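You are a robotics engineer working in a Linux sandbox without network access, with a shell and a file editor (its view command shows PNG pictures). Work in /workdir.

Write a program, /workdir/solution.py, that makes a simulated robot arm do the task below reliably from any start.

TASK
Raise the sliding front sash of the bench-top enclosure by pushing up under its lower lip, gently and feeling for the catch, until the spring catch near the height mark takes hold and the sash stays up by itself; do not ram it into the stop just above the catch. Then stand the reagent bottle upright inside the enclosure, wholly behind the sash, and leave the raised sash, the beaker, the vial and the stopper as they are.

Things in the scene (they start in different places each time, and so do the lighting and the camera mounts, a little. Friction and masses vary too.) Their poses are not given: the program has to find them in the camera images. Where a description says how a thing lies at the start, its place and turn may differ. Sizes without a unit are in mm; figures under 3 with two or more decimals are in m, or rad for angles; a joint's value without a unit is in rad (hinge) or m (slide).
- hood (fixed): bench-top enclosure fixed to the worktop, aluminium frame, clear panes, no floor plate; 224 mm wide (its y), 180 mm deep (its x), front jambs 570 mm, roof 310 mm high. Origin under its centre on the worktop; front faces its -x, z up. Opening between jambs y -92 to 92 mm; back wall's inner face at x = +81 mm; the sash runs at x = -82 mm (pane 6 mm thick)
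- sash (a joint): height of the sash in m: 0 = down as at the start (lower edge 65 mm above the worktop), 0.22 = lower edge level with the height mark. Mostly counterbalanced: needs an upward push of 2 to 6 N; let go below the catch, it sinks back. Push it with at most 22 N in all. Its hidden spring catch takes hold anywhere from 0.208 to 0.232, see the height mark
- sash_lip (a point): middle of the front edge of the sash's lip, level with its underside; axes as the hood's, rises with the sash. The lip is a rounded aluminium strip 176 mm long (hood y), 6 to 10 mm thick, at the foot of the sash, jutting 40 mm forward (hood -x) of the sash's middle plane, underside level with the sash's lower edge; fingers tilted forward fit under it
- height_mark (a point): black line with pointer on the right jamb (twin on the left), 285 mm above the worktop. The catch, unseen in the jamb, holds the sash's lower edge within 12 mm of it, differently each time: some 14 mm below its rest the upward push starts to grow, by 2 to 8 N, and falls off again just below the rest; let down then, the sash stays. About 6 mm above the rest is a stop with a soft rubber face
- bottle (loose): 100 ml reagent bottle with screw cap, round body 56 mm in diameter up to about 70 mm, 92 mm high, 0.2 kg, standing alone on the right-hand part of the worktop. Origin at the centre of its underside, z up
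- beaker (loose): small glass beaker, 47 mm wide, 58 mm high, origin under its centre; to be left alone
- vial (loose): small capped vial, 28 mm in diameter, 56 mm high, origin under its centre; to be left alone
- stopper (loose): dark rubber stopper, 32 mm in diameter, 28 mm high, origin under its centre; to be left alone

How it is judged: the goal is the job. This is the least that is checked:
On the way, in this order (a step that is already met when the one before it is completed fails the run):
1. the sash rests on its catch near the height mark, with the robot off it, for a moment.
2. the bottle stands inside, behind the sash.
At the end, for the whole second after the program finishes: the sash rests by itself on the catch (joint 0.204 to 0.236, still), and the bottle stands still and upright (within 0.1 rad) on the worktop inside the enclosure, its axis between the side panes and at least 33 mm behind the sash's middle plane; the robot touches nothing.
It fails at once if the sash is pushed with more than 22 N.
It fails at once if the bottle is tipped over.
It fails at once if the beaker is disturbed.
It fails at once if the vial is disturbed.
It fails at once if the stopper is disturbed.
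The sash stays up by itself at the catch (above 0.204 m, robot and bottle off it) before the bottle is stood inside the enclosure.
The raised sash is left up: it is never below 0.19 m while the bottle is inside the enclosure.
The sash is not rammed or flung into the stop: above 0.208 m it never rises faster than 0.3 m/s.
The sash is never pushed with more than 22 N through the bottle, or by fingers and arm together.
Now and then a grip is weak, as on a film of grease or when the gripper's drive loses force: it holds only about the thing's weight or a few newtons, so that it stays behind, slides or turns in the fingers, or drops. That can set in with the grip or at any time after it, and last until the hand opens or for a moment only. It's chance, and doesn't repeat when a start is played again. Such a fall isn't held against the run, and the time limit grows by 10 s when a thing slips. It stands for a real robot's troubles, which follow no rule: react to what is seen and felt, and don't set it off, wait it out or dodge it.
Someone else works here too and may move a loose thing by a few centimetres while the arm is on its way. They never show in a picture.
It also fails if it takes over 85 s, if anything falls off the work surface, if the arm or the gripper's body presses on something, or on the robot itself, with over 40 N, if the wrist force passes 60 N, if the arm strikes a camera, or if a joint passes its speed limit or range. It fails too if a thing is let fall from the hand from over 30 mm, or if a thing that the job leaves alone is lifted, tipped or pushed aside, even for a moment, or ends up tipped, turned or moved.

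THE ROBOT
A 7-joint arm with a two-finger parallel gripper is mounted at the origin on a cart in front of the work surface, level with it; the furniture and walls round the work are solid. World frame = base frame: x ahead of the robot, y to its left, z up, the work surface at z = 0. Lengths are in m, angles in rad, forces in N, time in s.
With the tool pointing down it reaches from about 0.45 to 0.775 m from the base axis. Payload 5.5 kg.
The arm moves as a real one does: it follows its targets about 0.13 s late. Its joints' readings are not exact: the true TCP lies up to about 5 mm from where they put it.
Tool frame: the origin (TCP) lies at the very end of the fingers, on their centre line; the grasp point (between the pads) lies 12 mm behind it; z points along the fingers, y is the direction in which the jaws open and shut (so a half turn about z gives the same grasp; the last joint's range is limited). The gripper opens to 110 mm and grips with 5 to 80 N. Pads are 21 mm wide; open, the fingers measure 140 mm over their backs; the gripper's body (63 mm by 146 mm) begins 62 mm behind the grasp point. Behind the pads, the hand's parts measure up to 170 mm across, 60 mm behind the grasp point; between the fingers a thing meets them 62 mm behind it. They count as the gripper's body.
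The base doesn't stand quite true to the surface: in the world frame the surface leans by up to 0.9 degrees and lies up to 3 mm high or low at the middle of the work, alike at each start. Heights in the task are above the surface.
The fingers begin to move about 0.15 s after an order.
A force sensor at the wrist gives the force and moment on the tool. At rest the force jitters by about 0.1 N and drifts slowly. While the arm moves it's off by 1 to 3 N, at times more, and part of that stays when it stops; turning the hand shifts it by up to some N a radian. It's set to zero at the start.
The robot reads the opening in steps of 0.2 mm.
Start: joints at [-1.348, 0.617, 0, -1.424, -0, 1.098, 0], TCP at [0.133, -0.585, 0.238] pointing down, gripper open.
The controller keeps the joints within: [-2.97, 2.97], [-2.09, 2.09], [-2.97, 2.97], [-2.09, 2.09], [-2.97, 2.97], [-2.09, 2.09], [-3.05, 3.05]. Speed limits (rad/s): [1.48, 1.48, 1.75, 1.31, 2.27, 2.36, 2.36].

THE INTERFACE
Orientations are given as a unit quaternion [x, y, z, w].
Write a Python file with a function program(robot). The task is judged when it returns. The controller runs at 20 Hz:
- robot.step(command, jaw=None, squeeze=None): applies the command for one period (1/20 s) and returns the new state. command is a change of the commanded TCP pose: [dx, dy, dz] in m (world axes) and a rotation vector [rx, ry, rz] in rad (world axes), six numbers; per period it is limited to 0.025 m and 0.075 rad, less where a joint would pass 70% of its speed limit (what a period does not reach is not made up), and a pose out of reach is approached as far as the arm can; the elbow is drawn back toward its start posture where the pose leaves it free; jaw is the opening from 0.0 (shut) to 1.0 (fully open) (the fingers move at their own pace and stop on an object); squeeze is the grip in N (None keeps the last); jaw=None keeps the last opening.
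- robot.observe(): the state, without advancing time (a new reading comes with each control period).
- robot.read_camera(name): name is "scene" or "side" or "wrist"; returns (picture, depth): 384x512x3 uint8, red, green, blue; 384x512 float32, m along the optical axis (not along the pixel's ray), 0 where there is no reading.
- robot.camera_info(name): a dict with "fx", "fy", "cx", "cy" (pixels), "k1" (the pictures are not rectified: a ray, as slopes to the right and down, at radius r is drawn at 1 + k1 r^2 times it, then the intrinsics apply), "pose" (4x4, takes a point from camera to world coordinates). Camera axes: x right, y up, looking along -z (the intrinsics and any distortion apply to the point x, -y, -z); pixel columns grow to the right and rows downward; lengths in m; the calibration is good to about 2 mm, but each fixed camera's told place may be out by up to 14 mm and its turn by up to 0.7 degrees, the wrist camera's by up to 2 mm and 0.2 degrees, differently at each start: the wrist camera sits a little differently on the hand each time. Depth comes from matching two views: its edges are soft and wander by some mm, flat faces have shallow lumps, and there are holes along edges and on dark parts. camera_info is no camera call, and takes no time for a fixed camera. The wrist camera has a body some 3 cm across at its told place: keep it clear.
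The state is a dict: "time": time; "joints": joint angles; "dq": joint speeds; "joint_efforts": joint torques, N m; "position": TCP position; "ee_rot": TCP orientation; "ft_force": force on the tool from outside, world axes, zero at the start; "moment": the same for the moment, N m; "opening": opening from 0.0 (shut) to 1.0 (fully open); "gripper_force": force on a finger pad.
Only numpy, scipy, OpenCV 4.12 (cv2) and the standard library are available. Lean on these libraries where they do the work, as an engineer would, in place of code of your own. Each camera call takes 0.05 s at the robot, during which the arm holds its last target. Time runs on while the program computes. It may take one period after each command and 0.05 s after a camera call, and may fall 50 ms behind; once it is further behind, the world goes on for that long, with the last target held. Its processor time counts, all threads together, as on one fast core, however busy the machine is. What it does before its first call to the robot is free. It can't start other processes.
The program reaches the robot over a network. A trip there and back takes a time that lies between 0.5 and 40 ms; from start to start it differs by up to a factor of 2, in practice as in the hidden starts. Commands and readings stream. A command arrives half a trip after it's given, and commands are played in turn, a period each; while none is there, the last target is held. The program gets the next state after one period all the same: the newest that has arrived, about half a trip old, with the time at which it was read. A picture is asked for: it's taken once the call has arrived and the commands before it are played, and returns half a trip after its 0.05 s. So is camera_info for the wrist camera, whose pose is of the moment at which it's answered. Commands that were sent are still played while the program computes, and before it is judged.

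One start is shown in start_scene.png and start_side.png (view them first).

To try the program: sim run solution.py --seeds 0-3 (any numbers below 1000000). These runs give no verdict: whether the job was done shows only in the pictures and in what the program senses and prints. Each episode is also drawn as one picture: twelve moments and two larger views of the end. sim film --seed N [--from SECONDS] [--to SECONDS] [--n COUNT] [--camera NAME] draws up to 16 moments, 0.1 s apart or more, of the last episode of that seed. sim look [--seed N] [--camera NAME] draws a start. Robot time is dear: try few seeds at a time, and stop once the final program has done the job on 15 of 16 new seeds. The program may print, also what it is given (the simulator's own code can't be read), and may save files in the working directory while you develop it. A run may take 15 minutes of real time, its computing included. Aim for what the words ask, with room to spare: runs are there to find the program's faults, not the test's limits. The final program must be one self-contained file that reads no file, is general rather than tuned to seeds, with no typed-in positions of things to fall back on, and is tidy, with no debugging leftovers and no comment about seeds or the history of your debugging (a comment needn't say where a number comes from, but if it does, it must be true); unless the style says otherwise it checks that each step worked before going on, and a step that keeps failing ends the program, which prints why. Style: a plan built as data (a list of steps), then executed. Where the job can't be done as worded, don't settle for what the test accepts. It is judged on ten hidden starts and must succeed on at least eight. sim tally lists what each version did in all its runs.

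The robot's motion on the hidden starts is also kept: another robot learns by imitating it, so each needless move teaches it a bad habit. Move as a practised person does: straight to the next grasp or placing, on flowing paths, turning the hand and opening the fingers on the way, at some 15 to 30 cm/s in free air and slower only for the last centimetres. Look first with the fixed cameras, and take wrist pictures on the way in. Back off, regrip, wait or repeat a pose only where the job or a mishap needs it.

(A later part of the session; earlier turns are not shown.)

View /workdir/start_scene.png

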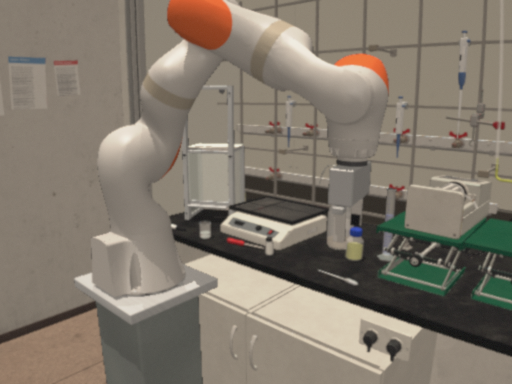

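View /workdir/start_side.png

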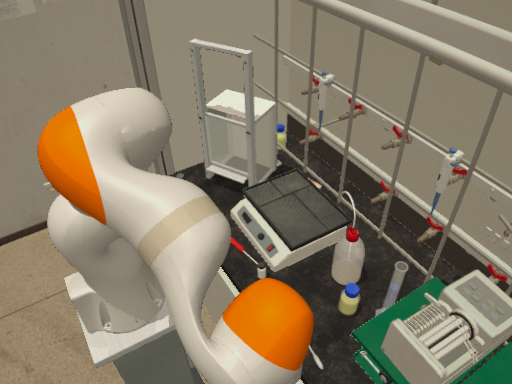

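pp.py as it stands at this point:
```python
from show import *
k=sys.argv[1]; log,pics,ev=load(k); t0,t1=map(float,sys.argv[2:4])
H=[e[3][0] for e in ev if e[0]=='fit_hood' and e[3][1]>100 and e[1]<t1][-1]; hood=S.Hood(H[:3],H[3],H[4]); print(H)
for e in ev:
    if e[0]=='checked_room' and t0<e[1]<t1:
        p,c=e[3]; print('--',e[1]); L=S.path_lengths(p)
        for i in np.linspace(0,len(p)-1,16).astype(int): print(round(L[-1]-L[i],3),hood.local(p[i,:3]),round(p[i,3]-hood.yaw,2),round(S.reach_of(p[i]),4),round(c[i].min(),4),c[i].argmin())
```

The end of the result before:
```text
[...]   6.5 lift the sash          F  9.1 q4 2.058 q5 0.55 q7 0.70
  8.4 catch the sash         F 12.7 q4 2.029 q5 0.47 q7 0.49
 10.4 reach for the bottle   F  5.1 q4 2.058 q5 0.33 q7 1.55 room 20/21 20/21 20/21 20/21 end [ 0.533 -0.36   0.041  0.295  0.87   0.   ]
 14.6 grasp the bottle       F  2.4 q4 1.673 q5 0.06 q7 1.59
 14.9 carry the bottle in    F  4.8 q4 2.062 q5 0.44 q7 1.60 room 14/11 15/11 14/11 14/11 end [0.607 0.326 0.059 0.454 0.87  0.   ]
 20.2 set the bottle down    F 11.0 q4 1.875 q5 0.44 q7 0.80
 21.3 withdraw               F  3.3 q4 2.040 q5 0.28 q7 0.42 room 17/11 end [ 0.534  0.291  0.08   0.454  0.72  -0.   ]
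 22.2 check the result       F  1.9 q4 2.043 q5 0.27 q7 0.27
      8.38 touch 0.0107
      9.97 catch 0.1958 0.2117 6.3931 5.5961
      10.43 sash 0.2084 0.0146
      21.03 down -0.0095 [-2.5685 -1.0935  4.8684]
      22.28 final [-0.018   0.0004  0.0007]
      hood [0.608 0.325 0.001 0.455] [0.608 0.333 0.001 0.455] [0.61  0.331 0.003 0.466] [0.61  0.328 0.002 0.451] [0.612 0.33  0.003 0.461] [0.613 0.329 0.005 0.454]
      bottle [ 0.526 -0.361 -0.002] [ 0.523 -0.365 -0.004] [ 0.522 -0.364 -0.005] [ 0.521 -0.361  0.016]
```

```bash
cd /workdir && cat views.py t4.py; python3 show.py 24; cp b.png b24.png; python3 show.py 25 | head -30; cp b.png b25.png;  python3 show.py 27 | sed -n '/grasp the/,/carry the bottle in\*/p'; python3 pp.py 26 11.5 12.5
```

View /workdir/b24.png

View /workdir/pics/film_64_23.png

```text
from show import *
def views(k):
    log,pics,ev=load(k)
    lens=[e[2] for e in ev if e[0]=='info' and e[1]=='wrist'][0]
    arm=S.Arm.__new__(S.Arm); arm.lens=lens; arm.rays=None; arm.mount=np.linalg.inv(S.Arm.frame(S.measured_pose(pics[0][3])))@lens['pose']
    return [(p[3]['time'],arm.develop(p[1:5]),p[1]) for p in pics if p[0]=='wrist']
def fixed(k):
    log,pics,ev=load(k); o={}
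    for p in pics[:2]:
        i=[e[2] for e in ev if e[0]=='info' and e[1]==p[0]][0]; o[p[0]]=S.levelled(S.make_view(p[1],p[2],S.pixel_rays(i,p[2].shape),i['pose']))
    return o
from views import *
import time
r=np.random.default_rng(0)
for k in map(int,sys.argv[1:]):
    ev=load(k)[2]; H=[e for e in ev if e[0]=='fit_hood' and e[3][1]>100][-1][3][0]; sash=[e[3][1] for e in ev if e[0]=='dbg' and e[3][0]=='sash'][-1]; ts=[e[1] for e in ev if e[0]=='dbg' and e[3][0]=='sash'][0]
    f=fixed(k); h,n=S.find_hood(f['side']); print('run',k,H[:4],'side',(np.r_[h.origin,h.yaw]-H[:4])*1000,n)
    for t,v,_ in views(k):
        caps=S.find_caps(v)
        if caps: v=v.part(np.linalg.norm(v.points[:,:2]-max(caps,key=len).mean(0)[:2],axis=1)>.04)
        O=[];N=[];t0=time.time()
        for i in range(12):
            h,n=S.fit_hood(v,S.Hood(H[:3]+r.uniform(-1,1,3)*[.017,.017,.003],H[3]+r.uniform(-.035,.035),sash*(t>ts-.2)),(0.003, 0.004, 0.003, 0.002))
            if n>100: O.append((np.r_[h.origin,h.yaw]-H[:4])*1000); N.append(n)
        if O: print('   %.1f ok %d n %d'%(t,len(O),np.median(N)),np.median(O,0).round(1),'spread',np.ptp(O,axis=0).round(1),'%.3f'%((time.time()-t0)/12))
0.00 dbg cpu 0.000 ('survey',)
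0.00 fit_hood cpu 0.031 (array([ 0.5568,  0.3093, -0.0004,  0.5208,  0.    ]), 435)
0.00 dbg cpu 0.000 ('reach under the lip',)
0.00 path cpu 0.008 len 1.194 room 0.0036@119/1 reach 0.4228 [0.434  0.2965 0.0324 0.5208 0.724  0.63  ]
3.24 fit_hood cpu 0.000 (array([ 0.5568,  0.3093, -0.0004,  0.5208,  0.    ]), 0)
3.24 fit_bottle cpu 0.008 [ 0.4265 -0.3664 -0.004  -0.016   0.0282  0.9995]
4.85 fit_hood cpu 0.024 (array([ 0.5988,  0.2882, -0.0004,  0.1592,  0.    ]), 220)
4.90 path cpu 0.008 len 0.166 room 0.0035@59/1 reach 0.4230 [0.4834 0.295  0.0324 0.1592 0.724  0.28  ]
5.42 fit_hood cpu 0.024 (array([ 0.5913,  0.2664, -0.0005,  0.4097,  0.    ]), 0)
0.00 dbg cpu 0.000 ('survey',)
0.00 fit_hood cpu 0.036 (array([0.5938, 0.3484, 0.0008, 0.3917, 0.    ]), 451)
0.00 dbg cpu 0.000 ('reach under the lip',)
0.00 path cpu 0.012 len 1.189 room 0.0035@119/1 reach 0.4227 [0.4699 0.3513 0.0307 0.3917 0.64   0.    ]
2.60 fit_hood cpu 0.000 (array([0.5938, 0.3484, 0.0008, 0.3917, 0.    ]), 0)
2.60 fit_bottle cpu 0.015 [ 0.5595 -0.2231  0.0008  0.0286 -0.0076  0.9996]
4.17 fit_hood cpu 0.016 (array([0.6106, 0.3487, 0.0041, 0.3582, 0.    ]), 249)
4.22 path cpu 0.012 len 0.221 room 0.0034@59/1 reach 0.4234 [0.4872 0.3559 0.036  0.3582 0.696  0.    ]
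4.97 fit_hood cpu 0.020 (array([0.6089, 0.3496, 0.0056, 0.3832, 0.    ]), 370)
5.03 path cpu 0.008 len 0.077 room 0.0034@59/1 reach 0.4258 [0.4853 0.3537 0.0375 0.3832 0.696  0.    ]
5.72 dbg cpu 0.000 ('lift the sash',)
7.58 dbg cpu 0.000 ('touch', 0.010570797016251118)
7.58 dbg cpu 0.000 ('catch the sash',)
9.38 dbg cpu 0.000 ('catch', 0.19797260463475336, 0.21317171548565778, 7.809883293491813, 5.664955089254313)
9.82 dbg cpu 0.000 ('sash', 0.21192587130941337, 0.016589638976077792)
9.82 dbg cpu 0.000 ('reach for the bottle',)
9.82 dbg cpu 0.000 ('FAIL', 'there is no clear path in reach')
11.02 dbg cpu 0.000 ('reach for the bottle*',)
11.42 dbg cpu 0.000 ('reach for the bottle',)
11.42 dbg cpu 0.000 ('FAIL', 'there is no clear path in reach')
12.25 dbg cpu 0.000 ('reach for the bottle*',)
12.30 dbg cpu 0.000 ('reach for the bottle',)
12.30 dbg cpu 0.000 ('FAIL', 'there is no clear path in reach')
12.88 dbg cpu 0.000 ('reach for the bottle*',)
12.93 dbg cpu 0.000 ('reach for the bottle',)
12.93 dbg cpu 0.000 ('FAIL', 'there is no clear path in reach')
13.82 dbg cpu 0.000 ('reach for the bottle*',)
13.87 dbg cpu 0.000 ('reach for the bottle',)
13.87 dbg cpu 0.000 ('FAIL', 'there is no clear path in reach')
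14.68 dbg cpu 0.000 ('grasp the bottle',)
15.03 dbg cpu 0.000 ('carry the bottle in',)
15.03 path cpu 0.018 len 0.969 room 0.0108@111/8 reach 0.4217 [0.5358 0.3252 0.0549 0.5841 0.87   0.    ]
15.47 fit_bottle cpu 0.012 [ 0.4392 -0.2903  0.0167 -0.0079 -0.0001  1.    ]
15.47 dbg cpu 0.000 ('grip', array([ 0.0008, -0.0003, -0.0047]), array([-0.0009, -0.008 ,  0.0012]))
15.47 dbg cpu 0.000 ('FAIL', 'the bottle is slipping in the fingers')
15.73 dbg cpu 0.000 ('carry the bottle in*',)
17.87 dbg cpu 0.000 ('grasp the bottle',)
18.22 dbg cpu 0.000 ('carry the bottle in',)
18.22 path cpu 0.013 len 0.969 room 0.0107@110/8 reach 0.4219 [0.536  0.3254 0.0549 0.5841 0.87   0.    ]
18.74 fit_bottle cpu 0.020 [ 0.4375 -0.2942  0.0166 -0.0389 -0.0152  0.9991]
18.74 dbg cpu 0.000 ('grip', array([-0.0003, -0.0017,  0.0002]), array([-0.0135, -0.0358,  0.0174]))
18.74 fit_hood cpu 0.004 (array([0.5414, 0.329 , 0.0006, 0.5841, 0.2291]), 0)
20.93 fit_bottle cpu 0.016 [ 0.4141  0.0922  0.1353 -0.0226 -0.0409  0.9989]
20.93 dbg cpu 0.000 ('grip', array([-0.0003, -0.0017,  0.0003]), array([-0.0163, -0.0381,  0.0211]))
20.93 fit_hood cpu 0.000 (array([0.5414, 0.329 , 0.0006, 0.5841, 0.2291]), 0)
22.65 fit_bottle cpu 0.016 [ 0.4996  0.2553  0.0182  0.0257 -0.0296  0.9992]
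22.65 dbg cpu 0.000 ('grip', array([-0.0002, -0.0013,  0.0002]), array([-0.0168, -0.0268,  0.021 ]))
22.65 fit_hood cpu 0.024 (array([0.543 , 0.3269, 0.0033, 0.5771, 0.2291]), 425)
22.70 path cpu 0.016 len 0.186 room 0.0104@70/8 reach 0.4220 [0.5376 0.3233 0.0575 0.5771 0.87   0.    ]
23.82 fit_bottle cpu 0.012 [ 0.5275  0.3005  0.0153  0.0352 -0.0257  0.999 ]
23.82 dbg cpu 0.000 ('grip', array([-0.0003, -0.0017,  0.0003]), array([-0.0137, -0.0361,  0.0177]))
23.82 fit_hood cpu 0.024 (array([0.5426, 0.3268, 0.0046, 0.5838, 0.2291]), 422)
23.87 path cpu 0.008 len 0.037 room 0.0148@0/8 reach 0.4222 [0.5371 0.3232 0.0588 0.5838 0.87   0.    ]
24.37 dbg cpu 0.000 ('set the bottle down',)
25.27 dbg cpu 0.000 ('down', -0.00954456185642081, array([-4.3489, -2.75  , 12.1118]))
25.57 dbg cpu 0.000 ('withdraw',)
25.57 path cpu 0.004 len 0.027 room 0.0095@14/0 reach 0.4280 [ 0.5281  0.317   0.0573  0.5785  0.7801 -0.0003]
26.07 dbg cpu 0.000 ('check the result',)
26.12 fit_bottle cpu 0.012 [ 0.5248  0.3171  0.0041  0.0265 -0.0179  0.9995]
26.12 dbg cpu 0.000 ('final', array([-0.0189, -0.0013, -0.0005]))
[0.5875 0.3286 0.0031 0.4826 0.    ]
-- 11.6333
0.801 [-0.1175  0.0482  0.2473] 0.0 0.4428 0.0004 22
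0.775 [-0.1319  0.0293  0.2353] 0.01 0.4324 0.0105 22
0.736 [-0.1485 -0.0029  0.2207] 0.01 0.4244 0.0292 12
0.686 [-0.1611 -0.0488  0.2085] -0.02 0.4233 0.0398 26
0.628 [-0.1721 -0.1055  0.1993] -0.07 0.4259 0.0337 26
0.564 [-0.1875 -0.1667  0.1913] -0.13 0.425 0.0611 11
0.498 [-0.2088 -0.2289  0.1845] -0.17 0.4232 0.079 0
0.431 [-0.2366 -0.2897  0.1786] -0.2 0.4233 0.0671 3
0.364 [-0.2709 -0.3472  0.1723] -0.23 0.4239 0.0654 3
0.298 [-0.3094 -0.4002  0.1648] -0.24 0.4257 0.056 3
0.235 [-0.3475 -0.4481  0.1552] -0.25 0.4314 0.0453 3
0.178 [-0.3779 -0.4883  0.142 ] -0.25 0.4428 0.0429 0
0.127 [-0.3936 -0.5176  0.1233] -0.24 0.4593 0.0293 0
0.081 [-0.3947 -0.5338  0.0977] -0.21 0.4771 0.0244 0
0.037 [-0.3861 -0.5387  0.0672] -0.19 0.494 0.0188 3
0.0 [-0.376  -0.5399  0.0399] -0.17 0.5106 0.0146 0
```

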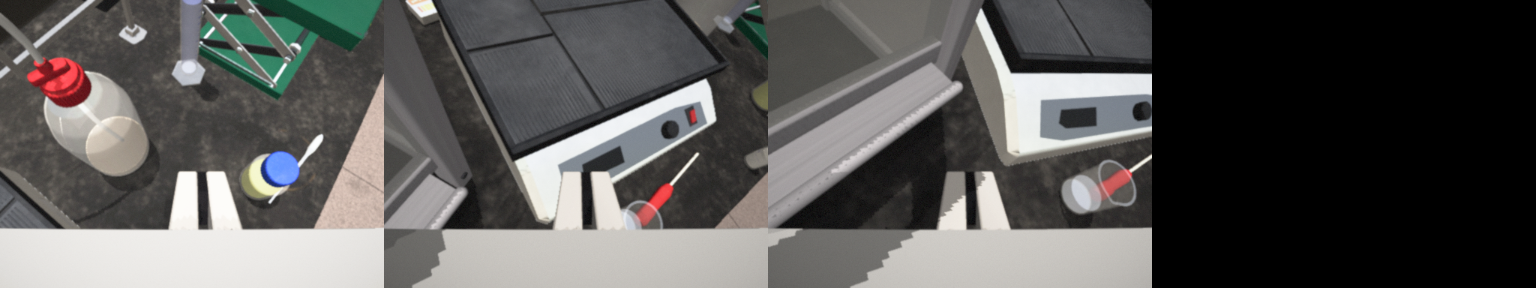

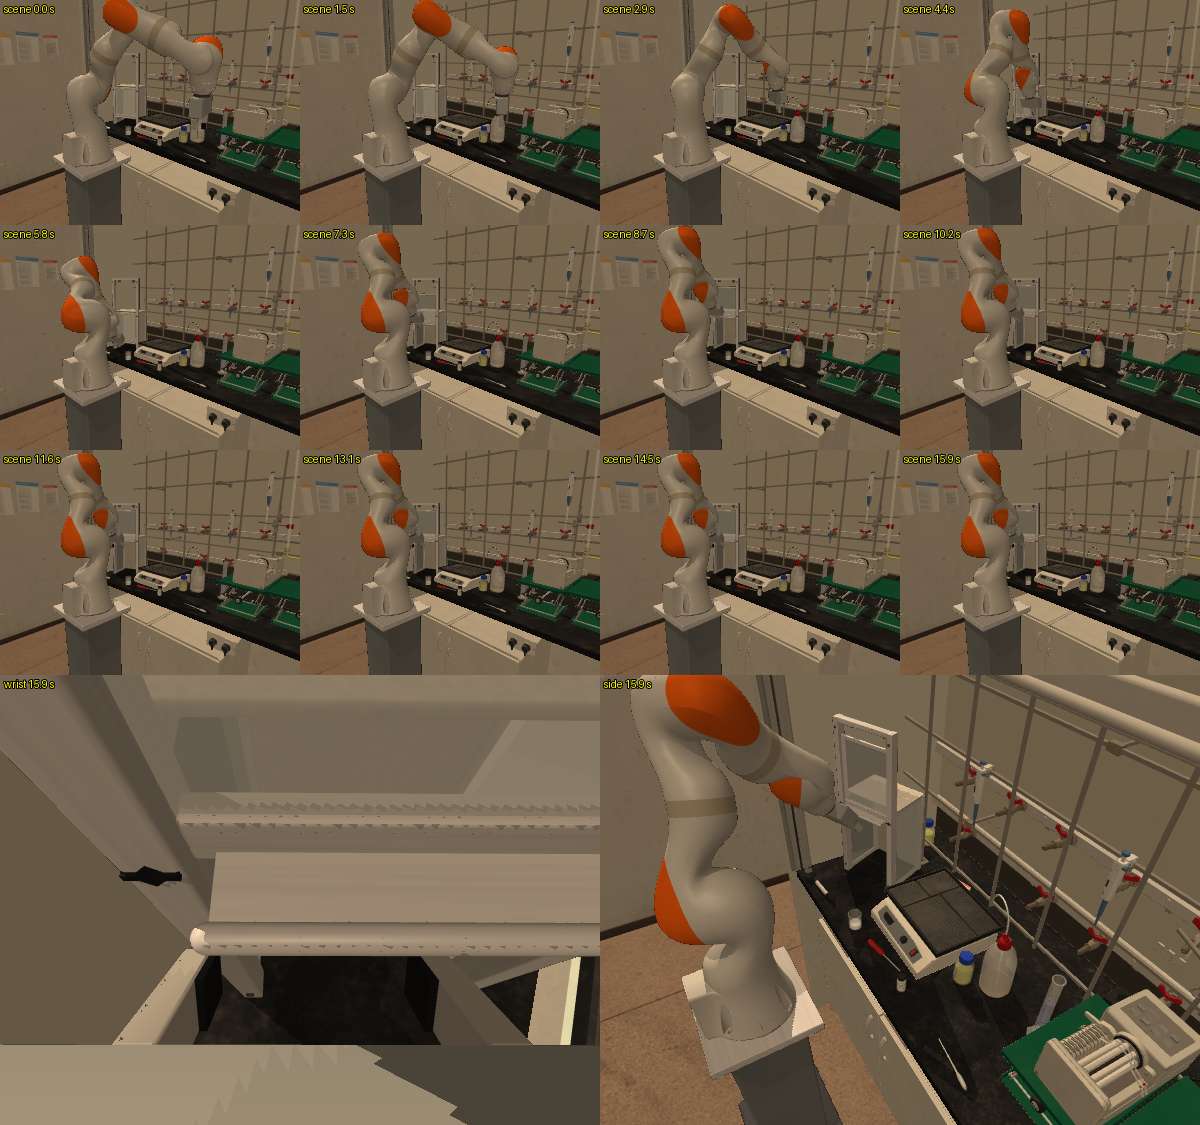

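```bash
cd /workdir && cat > t7.py <<'E'
from views import *
from multiprocessing import Pool
def one(k):
    r=np.random.default_rng(k); out=[]
    ev=load(k)[2]; Hs=[e for e in ev if e[0]=='fit_hood' and e[3][1]>100]; H=Hs[-1 if k!=24 else 0][3][0]
    sh=[e for e in ev if e[0]=='dbg' and e[3][0]=='sash']; sash=sh[-1][3][1] if sh else 0; ts=sh[0][1] if sh else 99
    tg=[e[1] for e in ev if e[0]=='dbg' and e[3][0]=='carry the bottle in']+[99]
    for t,v,_ in views(k):
        if ts-.5<t<tg[0]: continue
        caps=S.find_caps(v)
        if caps and t>ts: v=v.part(np.linalg.norm(v.points[:,:2]-max(caps,key=len).mean(0)[:2],axis=1)>.04)
        O=[];N=[];W=[]
        for i in range(8):
            h,n=S.fit_hood(v,S.Hood(H[:3]+r.uniform(-1,1,3)*[.015,.015,.003]*(1 if t<ts else .4),H[3]+r.uniform(-.03,.03),sash*(t>ts-.2)),(0.003, 0.004, 0.003, 0.002))
            if n>100:
                T=S.Hood(H[:3],H[3]); O.append(np.r_[T.local(h.world([-.1,0,0]))[:2]+[.1,0],h.yaw-H[3]]*1000); N.append(n)
                l=h.local(v.points); a=l[(abs(h.distance(v.points))<.003)&(l[:,2]>.02)&(l[:,0]<-.066)]; W.append(np.ptp(np.percentile(a[:,1],[2,98])) if len(a) else 0)
        if O: out.append('%d t%.1f ok %d n %d front %.3f worst %s'%(k,t,len(O),np.median(N),np.median(W),np.abs(O).max(0).round(0)))
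    return out
with Pool(4) as P:
    R=sum(P.map(one,[4,5,8,9,10,12,14,15,16,18,19,20,21,22,24,25,26,27,28,29]),[])
for o in sorted(R,key=lambda o:(float(o.split()[1][1:])>9,o.split()[7])): print(o)
E
OMP_NUM_THREADS=1 python3 t7.py
```

```bash
cd /workdir && cat > replay.py <<'E'
from views import *
S.DBG=lambda *a:None
def state(k,until):
    log,pics,ev=load(k)
    class R:
        n=0
        def observe(s): return pics[0][3]
        def camera_info(s,n): return [e[2] for e in ev if e[0]=='info' and e[1]==n][0]
        def read_camera(s,n): return [p[1:3] for p in pics if p[0]==n][0]
    j=S.Job(R()); j.survey()
    for t,v,_ in views(k):
        if t>until: break
        j.see_hood(v); j.see_bottle(v); j.note_clutter(v.points)
    return j
E
cat > t8.py <<'E'
from replay import *
j=state(26,7); l=j.hood.local(j.clutter.points); m=(abs(l[:,0]+.15)<.1)&(abs(l[:,1])<.16)&(l[:,2]>.12); print(np.c_[l,j.clutter.pads][m])
j=state(25,6); print(j.bottle)
for h,tilt,gap in((.053,.87,.09),(.053,.87,.074),(.094,.87,.06),(.053,.4,.08)):
    S.GRASP_HEIGHT,S.GRASP_TILT=h,tilt
    y=np.arange(-1.6,1.3,.15); P=S.standing_poses(S.usual_grip(),j.bottle.base,y); c=j.clearance(gap)(P)
    print(h,tilt,gap); print((c.min(1)*1e3).round().astype(int)); print(c.argmin(1)); print((S.reach_of(P)*1e3).round().astype(int))
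p=j.clutter.points; m=np.linalg.norm(p[:,:2]-j.bottle.base[:2],axis=1)<.2
im=np.full((800,800,3),255,np.uint8)
for q,pad in zip(p[m],j.clutter.pads[m]): cv2.circle(im,tuple((400-(q[:2]-j.bottle.base[:2])[::-1]*2000).astype(int)),3,(255*int(pad>0),0,int(min(255,q[2]*1400))),-1)
cv2.circle(im,(400,400),56,(0,200,0)); cv2.imwrite('a.png',im)
E
python3 t8.py
```

View /workdir/a.png

```text
18 t3.8 ok 7 n 129 front 0.061 worst [ 7.  5. 73.]
20 t4.8 ok 8 n 417 front 0.071 worst [ 0.  4. 23.]
27 t4.7 ok 8 n 375 front 0.074 worst [ 0.  3. 16.]
5 t3.5 ok 8 n 292 front 0.079 worst [ 1.  1. 19.]
24 t4.7 ok 8 n 260 front 0.090 worst [ 20.  48. 368.]
4 t3.5 ok 8 n 202 front 0.091 worst [ 4.  6. 12.]
22 t4.9 ok 8 n 471 front 0.093 worst [ 1.  1. 10.]
8 t4.7 ok 8 n 288 front 0.107 worst [ 2.  1. 12.]
10 t4.7 ok 8 n 329 front 0.108 worst [2. 4. 5.]
21 t5.0 ok 8 n 315 front 0.109 worst [2. 4. 5.]
25 t4.0 ok 8 n 248 front 0.118 worst [ 1.  1. 25.]
12 t3.5 ok 8 n 442 front 0.120 worst [ 1.  1. 25.]
26 t4.8 ok 8 n 329 front 0.126 worst [0. 4. 8.]
19 t3.6 ok 8 n 318 front 0.128 worst [1. 4. 2.]
29 t4.9 ok 8 n 375 front 0.128 worst [2. 6. 1.]
14 t3.9 ok 8 n 345 front 0.131 worst [ 2.  2. 15.]
16 t3.7 ok 8 n 463 front 0.139 worst [ 1.  1. 11.]
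28 t5.2 ok 8 n 275 front 0.139 worst [2. 0. 5.]
24 t5.3 ok 6 n 290 front 0.140 worst [14. 46. 40.]
29 t5.6 ok 8 n 305 front 0.167 worst [ 2.  2. 13.]
10 t5.5 ok 8 n 338 front 0.170 worst [ 2.  2. 11.]
14 t4.6 ok 8 n 338 front 0.170 worst [2. 4. 9.]
5 t4.2 ok 8 n 278 front 0.172 worst [2. 4. 2.]
22 t5.5 ok 8 n 327 front 0.172 worst [1. 3. 1.]
27 t5.3 ok 8 n 338 front 0.172 worst [0. 2. 1.]
18 t4.5 ok 8 n 495 front 0.174 worst [ 2.  1. 17.]
8 t5.3 ok 8 n 319 front 0.175 worst [2. 1. 1.]
16 t4.3 ok 8 n 336 front 0.176 worst [1. 1. 4.]
20 t5.4 ok 8 n 337 front 0.177 worst [0. 3. 1.]
12 t4.3 ok 8 n 342 front 0.179 worst [ 2.  1. 10.]
4 t4.2 ok 8 n 305 front 0.181 worst [2. 4. 7.]
25 t4.9 ok 8 n 370 front 0.183 worst [0. 0. 1.]
26 t5.7 ok 8 n 330 front 0.184 worst [ 1.  3. 14.]
21 t5.6 ok 8 n 384 front 0.185 worst [1. 4. 7.]
15 t5.1 ok 8 n 314 front 0.187 worst [ 2.  2. 21.]
9 t4.7 ok 8 n 365 front 0.188 worst [2. 1. 3.]
19 t4.2 ok 8 n 364 front 0.195 worst [1. 0. 9.]
28 t4.4 ok 8 n 351 front 0.201 worst [2. 2. 7.]
15 t4.2 ok 8 n 408 front 0.203 worst [ 4.  1. 12.]
9 t4.0 ok 8 n 416 front 0.204 worst [3. 2. 8.]
27 t26.1 ok 8 n 415 front 0.000 worst [0. 1. 7.]
5 t17.8 ok 8 n 429 front 0.002 worst [0. 4. 2.]
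10 t19.7 ok 8 n 433 front 0.002 worst [0. 0. 0.]
12 t20.5 ok 8 n 411 front 0.002 worst [1. 0. 7.]
14 t18.9 ok 8 n 467 front 0.002 worst [0. 0. 1.]
15 t18.8 ok 8 n 411 front 0.002 worst [0. 0. 1.]
15 t22.1 ok 8 n 493 front 0.002 worst [ 1.  1. 13.]
18 t19.7 ok 8 n 441 front 0.002 worst [0. 0. 1.]
19 t19.1 ok 8 n 447 front 0.002 worst [0. 0. 1.]
19 t22.3 ok 8 n 454 front 0.002 worst [0. 1. 6.]
21 t21.4 ok 8 n 432 front 0.002 worst [0. 0. 0.]
22 t21.7 ok 8 n 431 front 0.002 worst [0. 0. 0.]
26 t21.5 ok 8 n 432 front 0.002 worst [0. 0. 0.]
27 t22.5 ok 8 n 426 front 0.002 worst [0. 0. 7.]
29 t19.5 ok 8 n 459 front 0.002 worst [0. 0. 1.]
4 t17.8 ok 8 n 421 front 0.003 worst [0. 4. 3.]
16 t18.4 ok 8 n 409 front 0.003 worst [0. 0. 1.]
16 t21.7 ok 8 n 495 front 0.003 worst [0. 0. 1.]
20 t19.5 ok 8 n 419 front 0.003 worst [1. 1. 3.]
28 t19.6 ok 8 n 492 front 0.003 worst [0. 0. 0.]
14 t22.1 ok 8 n 432 front 0.005 worst [ 2.  1. 14.]
27 t23.7 ok 8 n 423 front 0.008 worst [0. 0. 1.]
20 t20.3 ok 8 n 411 front 0.009 worst [0. 0. 1.]
18 t23.3 ok 8 n 488 front 0.012 worst [ 0.  0. 12.]
22 t21.0 ok 8 n 465 front 0.012 worst [0. 0. 5.]
19 t18.4 ok 8 n 453 front 0.013 worst [0. 0. 7.]
10 t23.4 ok 8 n 488 front 0.014 worst [ 0.  0. 13.]
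18 t19.1 ok 8 n 436 front 0.014 worst [0. 1. 8.]
21 t20.7 ok 8 n 457 front 0.014 worst [1. 1. 1.]
5 t17.2 ok 8 n 465 front 0.015 worst [0. 5. 3.]
10 t19.1 ok 8 n 441 front 0.015 worst [0. 1. 9.]
14 t18.1 ok 8 n 496 front 0.015 worst [1. 0. 5.]
15 t18.1 ok 8 n 495 front 0.015 worst [ 0.  0. 12.]
16 t17.7 ok 8 n 398 front 0.015 worst [1. 0. 2.]
26 t20.8 ok 8 n 439 front 0.015 worst [ 1.  1. 11.]
29 t18.9 ok 8 n 399 front 0.015 worst [0. 0. 4.]
9 t16.6 ok 8 n 431 front 0.016 worst [2. 1. 9.]
4 t17.1 ok 8 n 402 front 0.017 worst [1. 4. 8.]
8 t18.1 ok 8 n 417 front 0.017 worst [1. 0. 8.]
28 t17.4 ok 8 n 355 front 0.017 worst [3. 1. 5.]
12 t16.8 ok 8 n 361 front 0.018 worst [ 1.  0. 16.]
8 t21.9 ok 8 n 416 front 0.185 worst [1. 0. 6.]
28 t22.2 ok 8 n 440 front 0.185 worst [0. 1. 4.]
9 t21.5 ok 8 n 414 front 0.186 worst [1. 0. 7.]
21 t24.6 ok 8 n 400 front 0.186 worst [1. 1. 7.]
22 t24.7 ok 8 n 420 front 0.186 worst [0. 1. 6.]
26 t24.2 ok 8 n 424 front 0.186 worst [ 0.  1. 10.]
29 t22.3 ok 8 n 475 front 0.186 worst [0. 0. 5.]
12 t17.6 ok 8 n 438 front 0.187 worst [0. 0. 1.]
20 t24.7 ok 8 n 482 front 0.187 worst [2. 0. 6.]
8 t18.8 ok 8 n 428 front 0.189 worst [0. 0. 2.]
5 t20.9 ok 8 n 347 front 0.192 worst [0. 3. 2.]
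9 t18.7 ok 8 n 435 front 0.193 worst [0. 0. 0.]
28 t18.8 ok 8 n 405 front 0.197 worst [1. 0. 6.]
4 t20.8 ok 8 n 444 front 0.198 worst [1. 4. 3.]
18 t17.5 ok 8 n 319 front 0.208 worst [4. 1. 5.]
29 t17.3 ok 8 n 406 front 0.208 worst [3. 1. 3.]
5 t15.7 ok 8 n 359 front 0.210 worst [3. 3. 9.]
10 t17.5 ok 8 n 313 front 0.210 worst [3. 1. 2.]
14 t16.6 ok 8 n 394 front 0.210 worst [5. 2. 1.]
26 t19.2 ok 8 n 374 front 0.211 worst [ 5.  1. 10.]
9 t18.0 ok 8 n 423 front 0.213 worst [2. 1. 8.]
```

```text
[[-0.1307  0.0709  0.3399  0.01  ]]
Bottle(base=array([ 0.5623, -0.2238,  0.0007]), axis=array([0., 0., 1.]))
0.053 0.87 0.09
[-15 -15 -18 -22 -19 -21 -21 -16 -20 -22 -18 -13 -11 -16 -13 -18 -16 -19 -28 -33]
[21 22 20 20 20 21 21 21 22 22 22  0  1  1  2  2  6 20 20 20]
[583 553 524 496 471 450 433 423 418 421 430 445 465 489 516 545 575 605 635 664]
0.053 0.87 0.074
[-15 -15 -18 -22 -19 -21 -21 -16 -20 -22 -18  -8  -7  -8  -8 -14 -15 -19 -28 -33]
[21 22 20 20 20 21 21 21 22 22 22 22  7  1  2  2  6 20 20 20]
[583 553 524 496 471 450 433 423 418 421 430 445 465 489 516 545 575 605 635 664]
0.094 0.87 0.06
[ 14  12  10   8   4   2   1   0  -1   0  -1  -2  -1   0  -1   0  -2  -4  -8 -13]
[14  5  5  4  4  4  4  4  4  4  3  3  3  1  1  2  2  8  8 20]
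[576 545 515 487 461 440 423 412 407 410 419 434 455 479 507 536 567 598 628 657]
0.053 0.4 0.08
[  0   2   3   0  -4  -7 -10  -7  -6  -7  -8  -8  -8 -11 -14 -11 -10 -14 -20 -25]
[14 17  7  7  5  5  5  5  5  5  5  0  1  2  6  6 14 20 20 20]
[580 565 551 537 526 516 509 504 502 503 507 514 523 534 547 561 576 592 607 623]
```

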